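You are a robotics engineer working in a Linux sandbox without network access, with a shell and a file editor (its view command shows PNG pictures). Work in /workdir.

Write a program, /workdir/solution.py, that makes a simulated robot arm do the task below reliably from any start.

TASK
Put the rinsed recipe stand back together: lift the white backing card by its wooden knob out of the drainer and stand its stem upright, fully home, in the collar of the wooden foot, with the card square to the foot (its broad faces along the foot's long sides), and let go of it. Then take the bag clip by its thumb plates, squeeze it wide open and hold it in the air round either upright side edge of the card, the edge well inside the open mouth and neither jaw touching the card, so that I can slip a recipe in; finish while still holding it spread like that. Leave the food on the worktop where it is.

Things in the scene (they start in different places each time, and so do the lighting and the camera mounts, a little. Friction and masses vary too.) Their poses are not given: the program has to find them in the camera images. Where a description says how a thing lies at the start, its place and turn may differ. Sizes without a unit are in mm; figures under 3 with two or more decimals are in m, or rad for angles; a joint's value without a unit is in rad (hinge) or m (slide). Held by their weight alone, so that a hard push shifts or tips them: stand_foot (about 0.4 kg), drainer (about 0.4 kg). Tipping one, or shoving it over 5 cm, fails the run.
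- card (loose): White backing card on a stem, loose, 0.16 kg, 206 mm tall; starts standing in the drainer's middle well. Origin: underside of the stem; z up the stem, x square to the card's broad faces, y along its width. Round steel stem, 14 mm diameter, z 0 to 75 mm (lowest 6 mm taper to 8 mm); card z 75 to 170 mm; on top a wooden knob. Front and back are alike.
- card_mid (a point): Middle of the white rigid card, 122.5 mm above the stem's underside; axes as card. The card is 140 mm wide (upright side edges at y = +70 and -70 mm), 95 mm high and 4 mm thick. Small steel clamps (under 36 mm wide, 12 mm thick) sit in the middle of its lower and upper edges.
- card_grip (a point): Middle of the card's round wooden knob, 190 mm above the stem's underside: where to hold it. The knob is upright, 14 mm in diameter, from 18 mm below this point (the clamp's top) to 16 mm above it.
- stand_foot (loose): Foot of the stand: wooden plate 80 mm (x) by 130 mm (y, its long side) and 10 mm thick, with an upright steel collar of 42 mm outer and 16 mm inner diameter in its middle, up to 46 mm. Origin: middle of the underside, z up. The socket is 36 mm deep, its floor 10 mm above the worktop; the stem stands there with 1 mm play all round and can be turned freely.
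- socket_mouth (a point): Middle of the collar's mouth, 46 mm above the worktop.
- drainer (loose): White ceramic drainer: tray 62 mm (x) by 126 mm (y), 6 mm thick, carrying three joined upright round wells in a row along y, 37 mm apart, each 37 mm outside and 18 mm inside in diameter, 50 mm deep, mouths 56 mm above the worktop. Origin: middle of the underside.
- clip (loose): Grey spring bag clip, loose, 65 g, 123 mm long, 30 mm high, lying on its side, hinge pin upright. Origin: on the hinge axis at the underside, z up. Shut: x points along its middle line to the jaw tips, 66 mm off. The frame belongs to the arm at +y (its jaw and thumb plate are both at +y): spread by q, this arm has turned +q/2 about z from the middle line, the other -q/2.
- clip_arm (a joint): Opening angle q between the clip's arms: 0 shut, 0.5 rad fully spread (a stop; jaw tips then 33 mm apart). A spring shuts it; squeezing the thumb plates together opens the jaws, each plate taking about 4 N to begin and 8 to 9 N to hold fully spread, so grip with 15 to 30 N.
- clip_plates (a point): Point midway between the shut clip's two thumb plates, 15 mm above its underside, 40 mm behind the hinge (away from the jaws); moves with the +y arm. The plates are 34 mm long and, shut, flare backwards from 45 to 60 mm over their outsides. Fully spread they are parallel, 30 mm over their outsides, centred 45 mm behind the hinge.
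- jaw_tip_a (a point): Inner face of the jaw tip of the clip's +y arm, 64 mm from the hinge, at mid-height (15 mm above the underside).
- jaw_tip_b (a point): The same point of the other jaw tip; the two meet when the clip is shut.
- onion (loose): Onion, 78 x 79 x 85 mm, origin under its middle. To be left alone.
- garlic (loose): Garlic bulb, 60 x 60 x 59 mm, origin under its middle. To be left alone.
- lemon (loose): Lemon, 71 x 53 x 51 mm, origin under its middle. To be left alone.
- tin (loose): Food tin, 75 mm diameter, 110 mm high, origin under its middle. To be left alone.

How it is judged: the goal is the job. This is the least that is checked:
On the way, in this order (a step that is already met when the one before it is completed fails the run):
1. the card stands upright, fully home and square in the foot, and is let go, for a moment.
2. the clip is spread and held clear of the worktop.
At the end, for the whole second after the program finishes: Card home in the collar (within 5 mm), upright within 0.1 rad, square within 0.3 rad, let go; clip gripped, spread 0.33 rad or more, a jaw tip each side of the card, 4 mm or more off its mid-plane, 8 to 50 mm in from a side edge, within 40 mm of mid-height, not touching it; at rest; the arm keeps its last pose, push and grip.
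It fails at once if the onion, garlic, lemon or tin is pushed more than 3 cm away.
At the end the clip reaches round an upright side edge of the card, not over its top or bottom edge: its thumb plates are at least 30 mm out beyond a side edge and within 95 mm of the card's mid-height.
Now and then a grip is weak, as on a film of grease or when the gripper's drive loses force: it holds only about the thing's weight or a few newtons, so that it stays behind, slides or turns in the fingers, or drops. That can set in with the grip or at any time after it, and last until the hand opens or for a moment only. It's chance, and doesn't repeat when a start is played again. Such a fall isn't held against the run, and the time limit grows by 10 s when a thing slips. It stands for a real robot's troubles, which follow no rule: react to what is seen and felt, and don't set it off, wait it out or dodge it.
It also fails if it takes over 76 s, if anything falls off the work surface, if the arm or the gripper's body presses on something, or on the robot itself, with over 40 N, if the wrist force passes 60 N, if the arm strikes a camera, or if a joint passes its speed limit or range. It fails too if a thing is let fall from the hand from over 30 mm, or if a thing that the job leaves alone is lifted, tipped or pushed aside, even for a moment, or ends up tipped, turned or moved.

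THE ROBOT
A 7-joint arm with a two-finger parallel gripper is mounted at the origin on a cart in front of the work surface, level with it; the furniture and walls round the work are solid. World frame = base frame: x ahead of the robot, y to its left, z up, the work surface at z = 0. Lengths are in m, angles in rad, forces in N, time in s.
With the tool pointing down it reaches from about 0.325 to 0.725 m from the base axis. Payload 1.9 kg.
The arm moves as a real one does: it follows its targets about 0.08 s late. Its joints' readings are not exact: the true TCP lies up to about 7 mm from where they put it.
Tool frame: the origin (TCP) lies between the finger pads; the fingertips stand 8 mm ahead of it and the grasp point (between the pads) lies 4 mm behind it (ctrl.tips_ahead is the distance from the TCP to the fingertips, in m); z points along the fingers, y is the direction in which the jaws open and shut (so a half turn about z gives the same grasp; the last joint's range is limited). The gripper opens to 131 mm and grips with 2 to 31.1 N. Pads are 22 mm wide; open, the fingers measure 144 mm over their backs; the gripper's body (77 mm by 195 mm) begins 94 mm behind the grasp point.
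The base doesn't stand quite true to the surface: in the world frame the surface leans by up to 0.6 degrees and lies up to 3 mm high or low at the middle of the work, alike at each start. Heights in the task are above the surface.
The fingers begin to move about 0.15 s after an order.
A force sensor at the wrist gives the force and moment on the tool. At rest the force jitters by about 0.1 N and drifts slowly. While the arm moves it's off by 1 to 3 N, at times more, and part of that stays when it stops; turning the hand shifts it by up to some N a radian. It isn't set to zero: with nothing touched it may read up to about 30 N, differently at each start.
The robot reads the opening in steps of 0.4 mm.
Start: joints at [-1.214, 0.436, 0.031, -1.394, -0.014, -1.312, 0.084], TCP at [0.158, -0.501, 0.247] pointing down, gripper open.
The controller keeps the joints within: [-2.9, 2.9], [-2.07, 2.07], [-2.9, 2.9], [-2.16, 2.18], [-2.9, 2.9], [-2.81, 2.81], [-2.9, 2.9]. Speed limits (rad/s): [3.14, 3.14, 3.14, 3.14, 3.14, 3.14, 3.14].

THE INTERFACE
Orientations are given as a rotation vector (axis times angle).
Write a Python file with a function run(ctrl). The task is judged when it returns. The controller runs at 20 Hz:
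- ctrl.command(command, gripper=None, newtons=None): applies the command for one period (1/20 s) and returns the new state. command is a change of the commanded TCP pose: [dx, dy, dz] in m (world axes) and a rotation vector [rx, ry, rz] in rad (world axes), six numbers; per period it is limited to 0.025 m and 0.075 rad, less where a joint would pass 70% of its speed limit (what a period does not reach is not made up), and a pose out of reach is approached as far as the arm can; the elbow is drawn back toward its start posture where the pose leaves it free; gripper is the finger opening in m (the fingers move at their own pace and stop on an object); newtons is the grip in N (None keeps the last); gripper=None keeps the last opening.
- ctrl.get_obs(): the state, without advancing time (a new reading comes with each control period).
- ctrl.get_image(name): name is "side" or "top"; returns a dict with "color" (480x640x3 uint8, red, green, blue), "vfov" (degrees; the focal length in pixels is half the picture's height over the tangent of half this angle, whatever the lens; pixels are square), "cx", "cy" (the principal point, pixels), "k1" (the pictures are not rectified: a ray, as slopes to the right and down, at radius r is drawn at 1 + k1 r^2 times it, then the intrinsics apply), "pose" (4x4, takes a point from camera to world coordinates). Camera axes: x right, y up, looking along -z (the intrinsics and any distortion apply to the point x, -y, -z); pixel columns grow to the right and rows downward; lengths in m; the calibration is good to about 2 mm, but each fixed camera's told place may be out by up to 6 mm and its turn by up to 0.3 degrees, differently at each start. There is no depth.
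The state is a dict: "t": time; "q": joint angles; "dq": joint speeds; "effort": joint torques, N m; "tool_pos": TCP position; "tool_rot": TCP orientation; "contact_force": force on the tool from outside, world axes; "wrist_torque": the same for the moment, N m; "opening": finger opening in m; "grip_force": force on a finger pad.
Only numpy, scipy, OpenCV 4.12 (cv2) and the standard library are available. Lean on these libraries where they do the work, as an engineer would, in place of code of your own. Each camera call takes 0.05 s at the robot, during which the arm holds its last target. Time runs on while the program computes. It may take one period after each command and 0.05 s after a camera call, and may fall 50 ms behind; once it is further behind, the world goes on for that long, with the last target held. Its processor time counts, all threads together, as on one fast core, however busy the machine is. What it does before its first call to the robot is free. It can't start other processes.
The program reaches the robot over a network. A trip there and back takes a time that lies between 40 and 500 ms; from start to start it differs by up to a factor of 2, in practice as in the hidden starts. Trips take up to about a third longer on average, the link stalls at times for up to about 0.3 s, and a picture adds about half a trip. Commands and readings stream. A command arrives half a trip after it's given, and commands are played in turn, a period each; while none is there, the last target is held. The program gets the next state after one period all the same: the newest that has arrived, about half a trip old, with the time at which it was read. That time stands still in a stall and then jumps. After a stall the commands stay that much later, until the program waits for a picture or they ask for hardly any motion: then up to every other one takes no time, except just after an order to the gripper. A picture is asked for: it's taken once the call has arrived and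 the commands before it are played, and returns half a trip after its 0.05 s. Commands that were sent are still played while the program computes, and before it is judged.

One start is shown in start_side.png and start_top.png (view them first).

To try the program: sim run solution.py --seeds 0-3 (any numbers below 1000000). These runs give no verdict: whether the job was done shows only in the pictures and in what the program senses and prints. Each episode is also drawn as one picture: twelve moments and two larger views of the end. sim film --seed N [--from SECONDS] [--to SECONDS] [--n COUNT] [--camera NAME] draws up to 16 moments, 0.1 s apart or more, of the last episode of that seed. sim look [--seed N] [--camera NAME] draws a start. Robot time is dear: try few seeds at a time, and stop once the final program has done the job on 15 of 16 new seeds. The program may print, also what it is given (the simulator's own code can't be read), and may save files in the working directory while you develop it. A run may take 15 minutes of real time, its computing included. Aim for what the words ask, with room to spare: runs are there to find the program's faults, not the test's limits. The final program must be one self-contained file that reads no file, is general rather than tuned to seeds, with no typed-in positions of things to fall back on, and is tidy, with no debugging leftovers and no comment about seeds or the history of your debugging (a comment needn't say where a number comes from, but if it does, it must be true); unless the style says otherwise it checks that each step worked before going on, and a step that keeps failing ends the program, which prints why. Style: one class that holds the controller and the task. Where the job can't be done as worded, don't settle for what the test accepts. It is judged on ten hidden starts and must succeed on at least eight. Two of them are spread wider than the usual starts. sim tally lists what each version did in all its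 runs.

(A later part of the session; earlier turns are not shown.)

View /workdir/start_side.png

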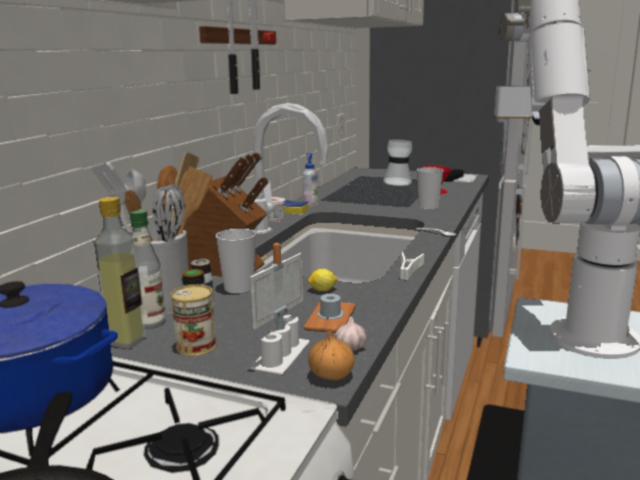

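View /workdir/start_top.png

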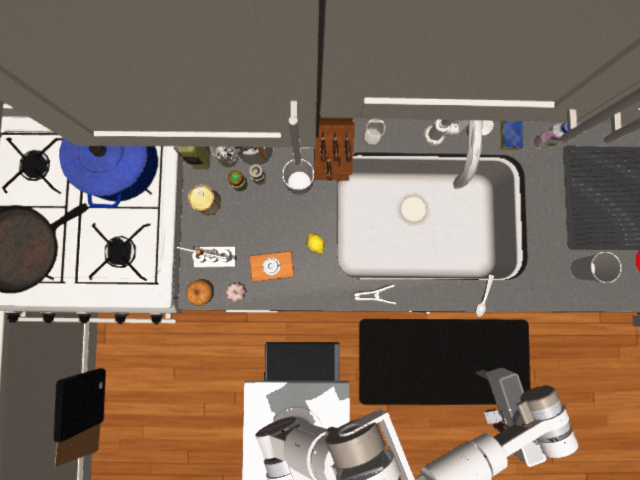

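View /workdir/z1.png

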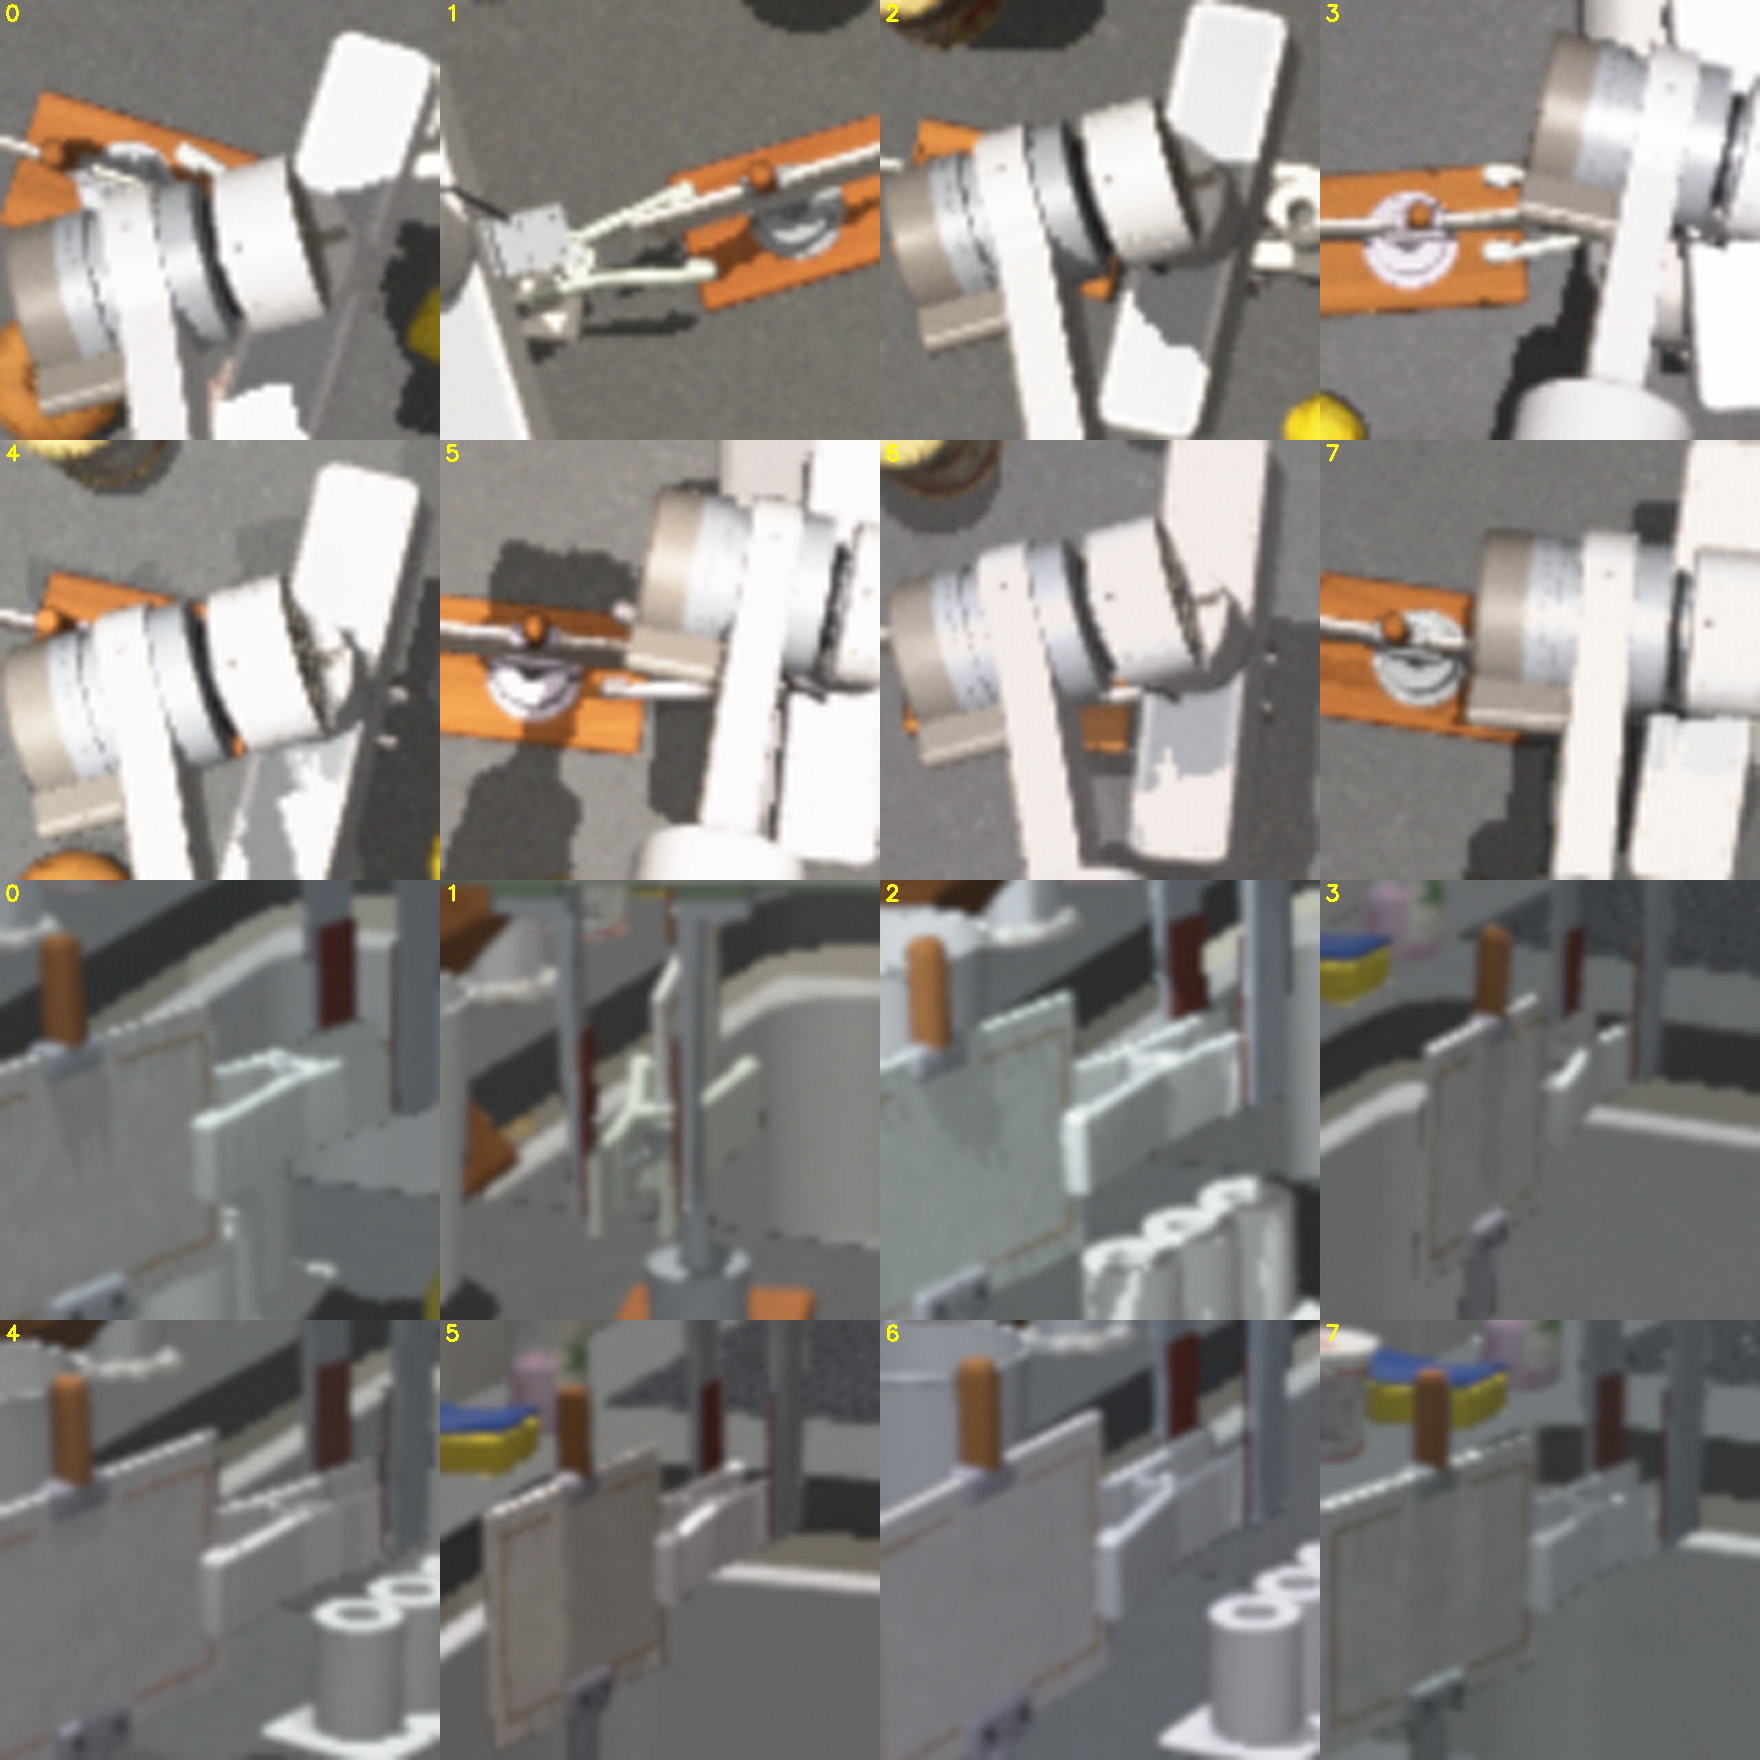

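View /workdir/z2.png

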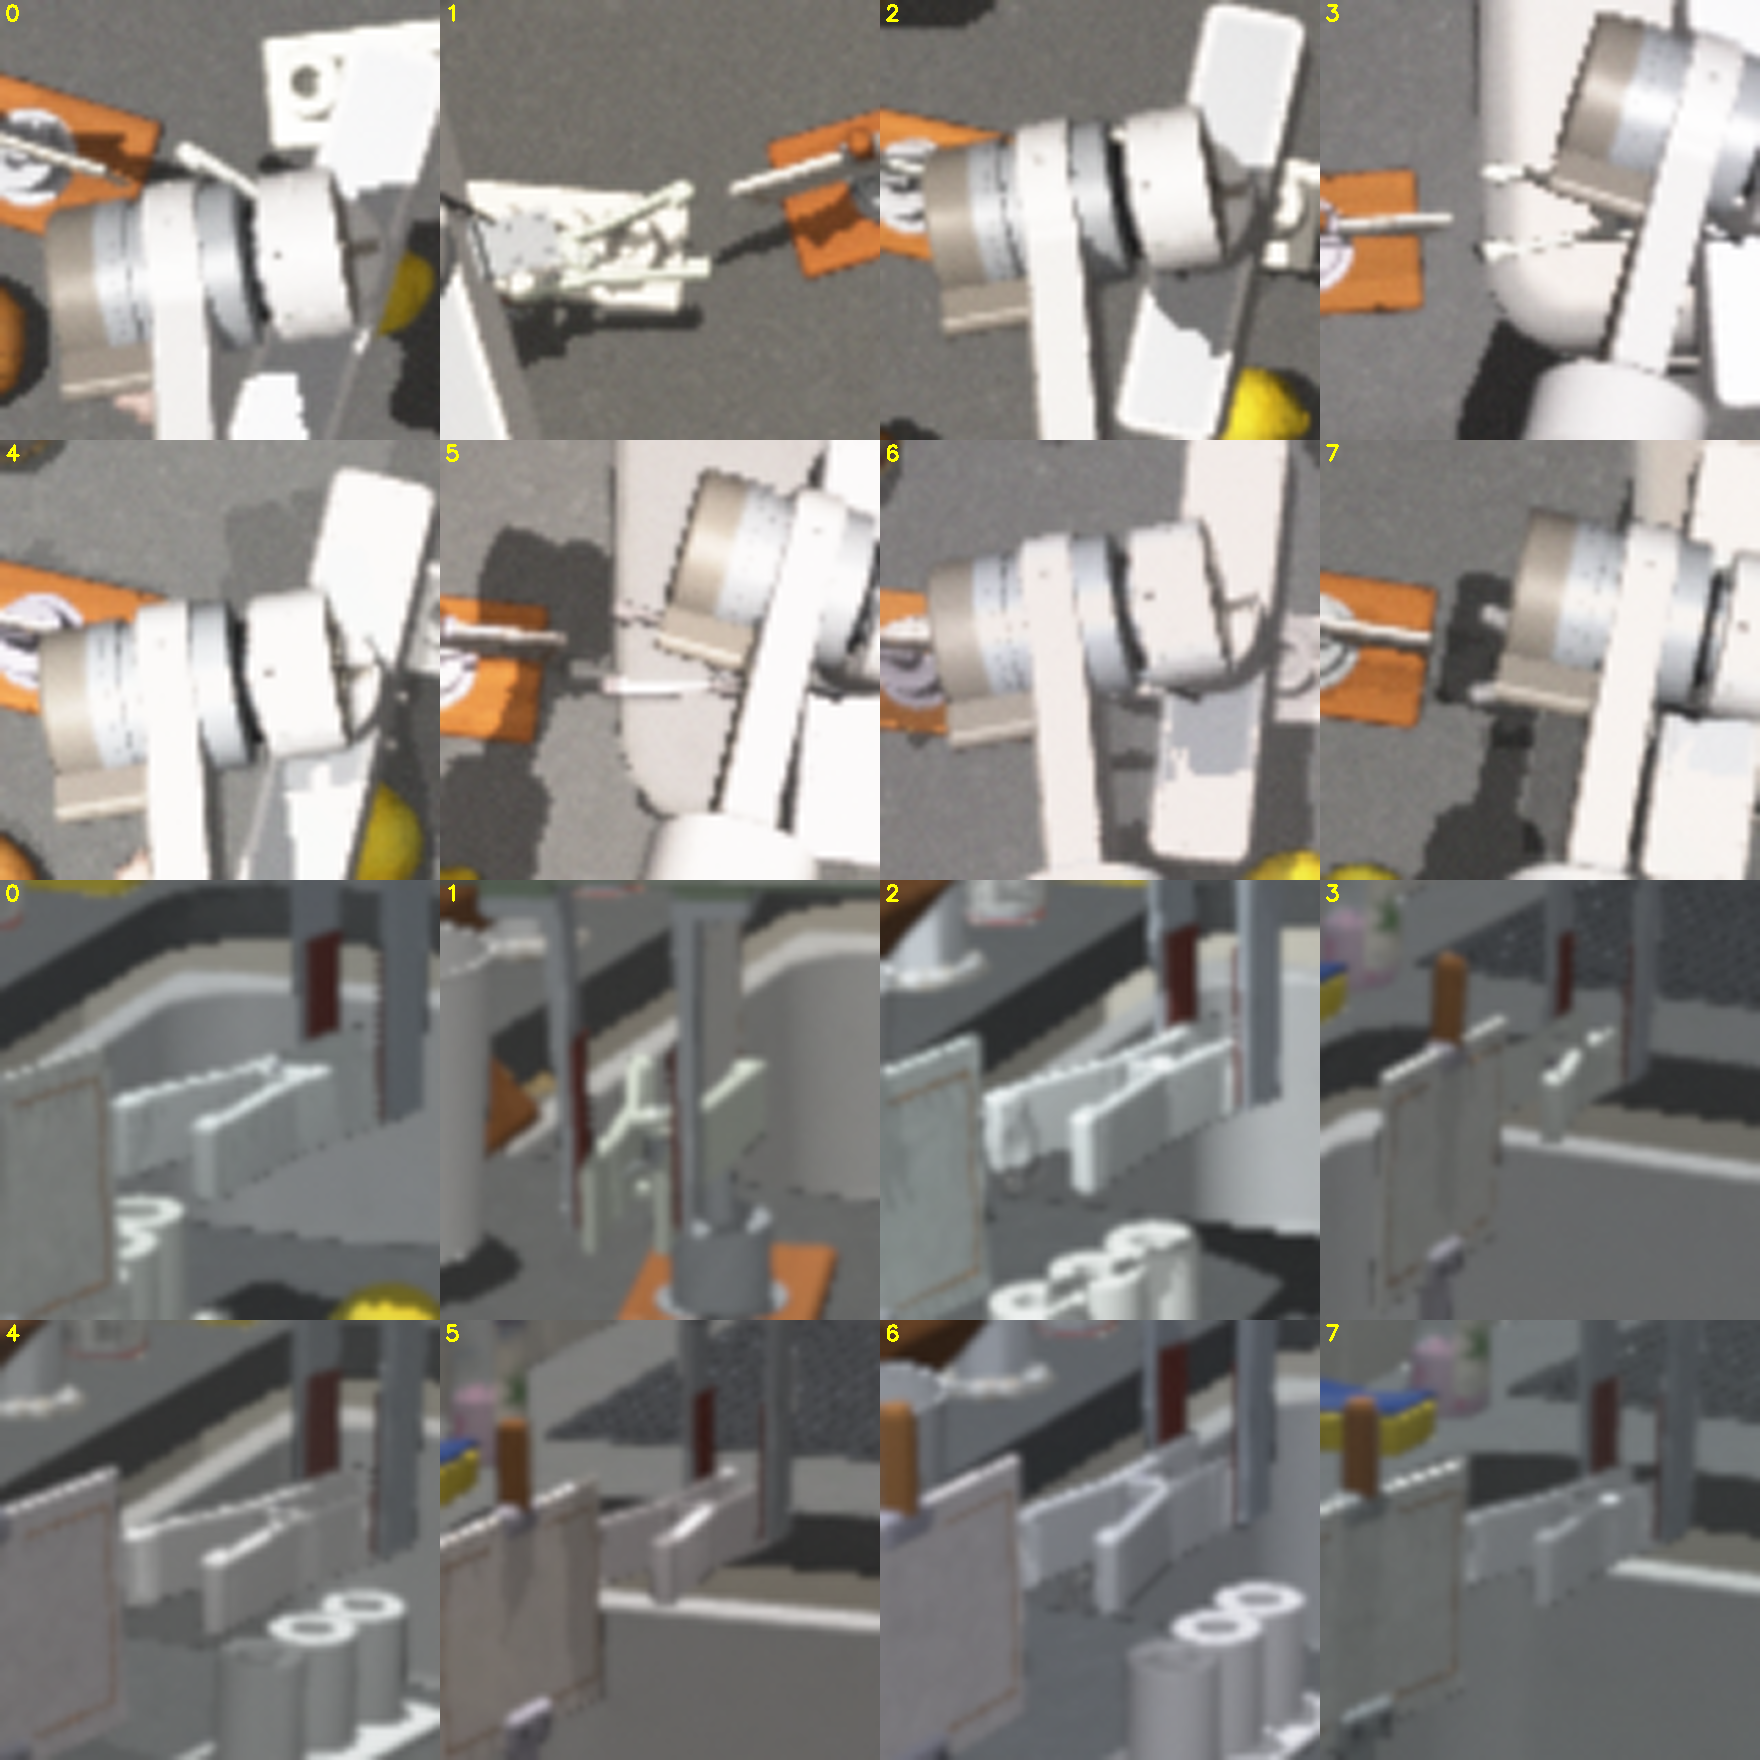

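```bash
cd /workdir; cat > dev/tq.py <<'E'
import sys,pickle,numpy as np
np.set_printoptions(precision=2,suppress=True,linewidth=220,floatmode='fixed',sign=' ')
for s in sys.argv[1].split(','):
    log,pics=pickle.load(open(f'data/r{s}.pkl','rb'))
    P=np.array([o['tool_pos'] for o,_,_ in log]); M=np.array([o['wrist_torque'] for o,_,_ in log]); op=np.array([o['opening'] for o,_,_ in log]); G=np.array([o['grip_force'] for o,_,_ in log]); T=np.array([o['t'] for o,_,_ in log])
    h=np.where((op>.012)&(op<.015)&(G>3))[0]; a,b=h[0],h[-1]; z=P[:,2]-P[a,2]; i=np.arange(len(z))
    top=a+np.argmax(z[a:b]>.075)
    lat=lambda m: np.array([-m[1],m[0]])/.2
    well=M[(i>a)&(i<top)&(z>.008)&(z<.035)].mean(0)-M[top-2:top+2].mean(0)
    sock=M[(i>top)&(i<b)&(z>.009)&(z<.025)].mean(0)-M[(i>top)&(i<b)&(z>.052)&(z<.07)].mean(0)
    print(s,'wall push (mm of deflection): well',lat(well),'socket',lat(sock),'min grip',G[a+3:b-1].min().round(1))
E
python3 dev/tq.py 0,1,2,3,4,5,6,7
```

```text
0 wall push (mm of deflection): well [ 0.75  0.19] socket [ 1.74 -0.89] min grip 14.9
1 wall push (mm of deflection): well [ 1.19 -0.10] socket [ 1.11 -0.51] min grip 14.9
2 wall push (mm of deflection): well [ 0.65 -0.22] socket [-0.44 -0.06] min grip 6.3
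3 wall push (mm of deflection): well [ 0.90 -0.22] socket [ 0.21 -1.16] min grip 14.9
4 wall push (mm of deflection): well [ 1.14 -0.29] socket [ 1.34  0.18] min grip 14.9
5 wall push (mm of deflection): well [ 0.81 -0.21] socket [ 1.51 -0.71] min grip 14.9
6 wall push (mm of deflection): well [ 0.03 -0.06] socket [ 2.10 -0.11] min grip 15.0
7 wall push (mm of deflection): well [ 0.54  0.07] socket [ 0.00  0.01] min grip 14.9
```

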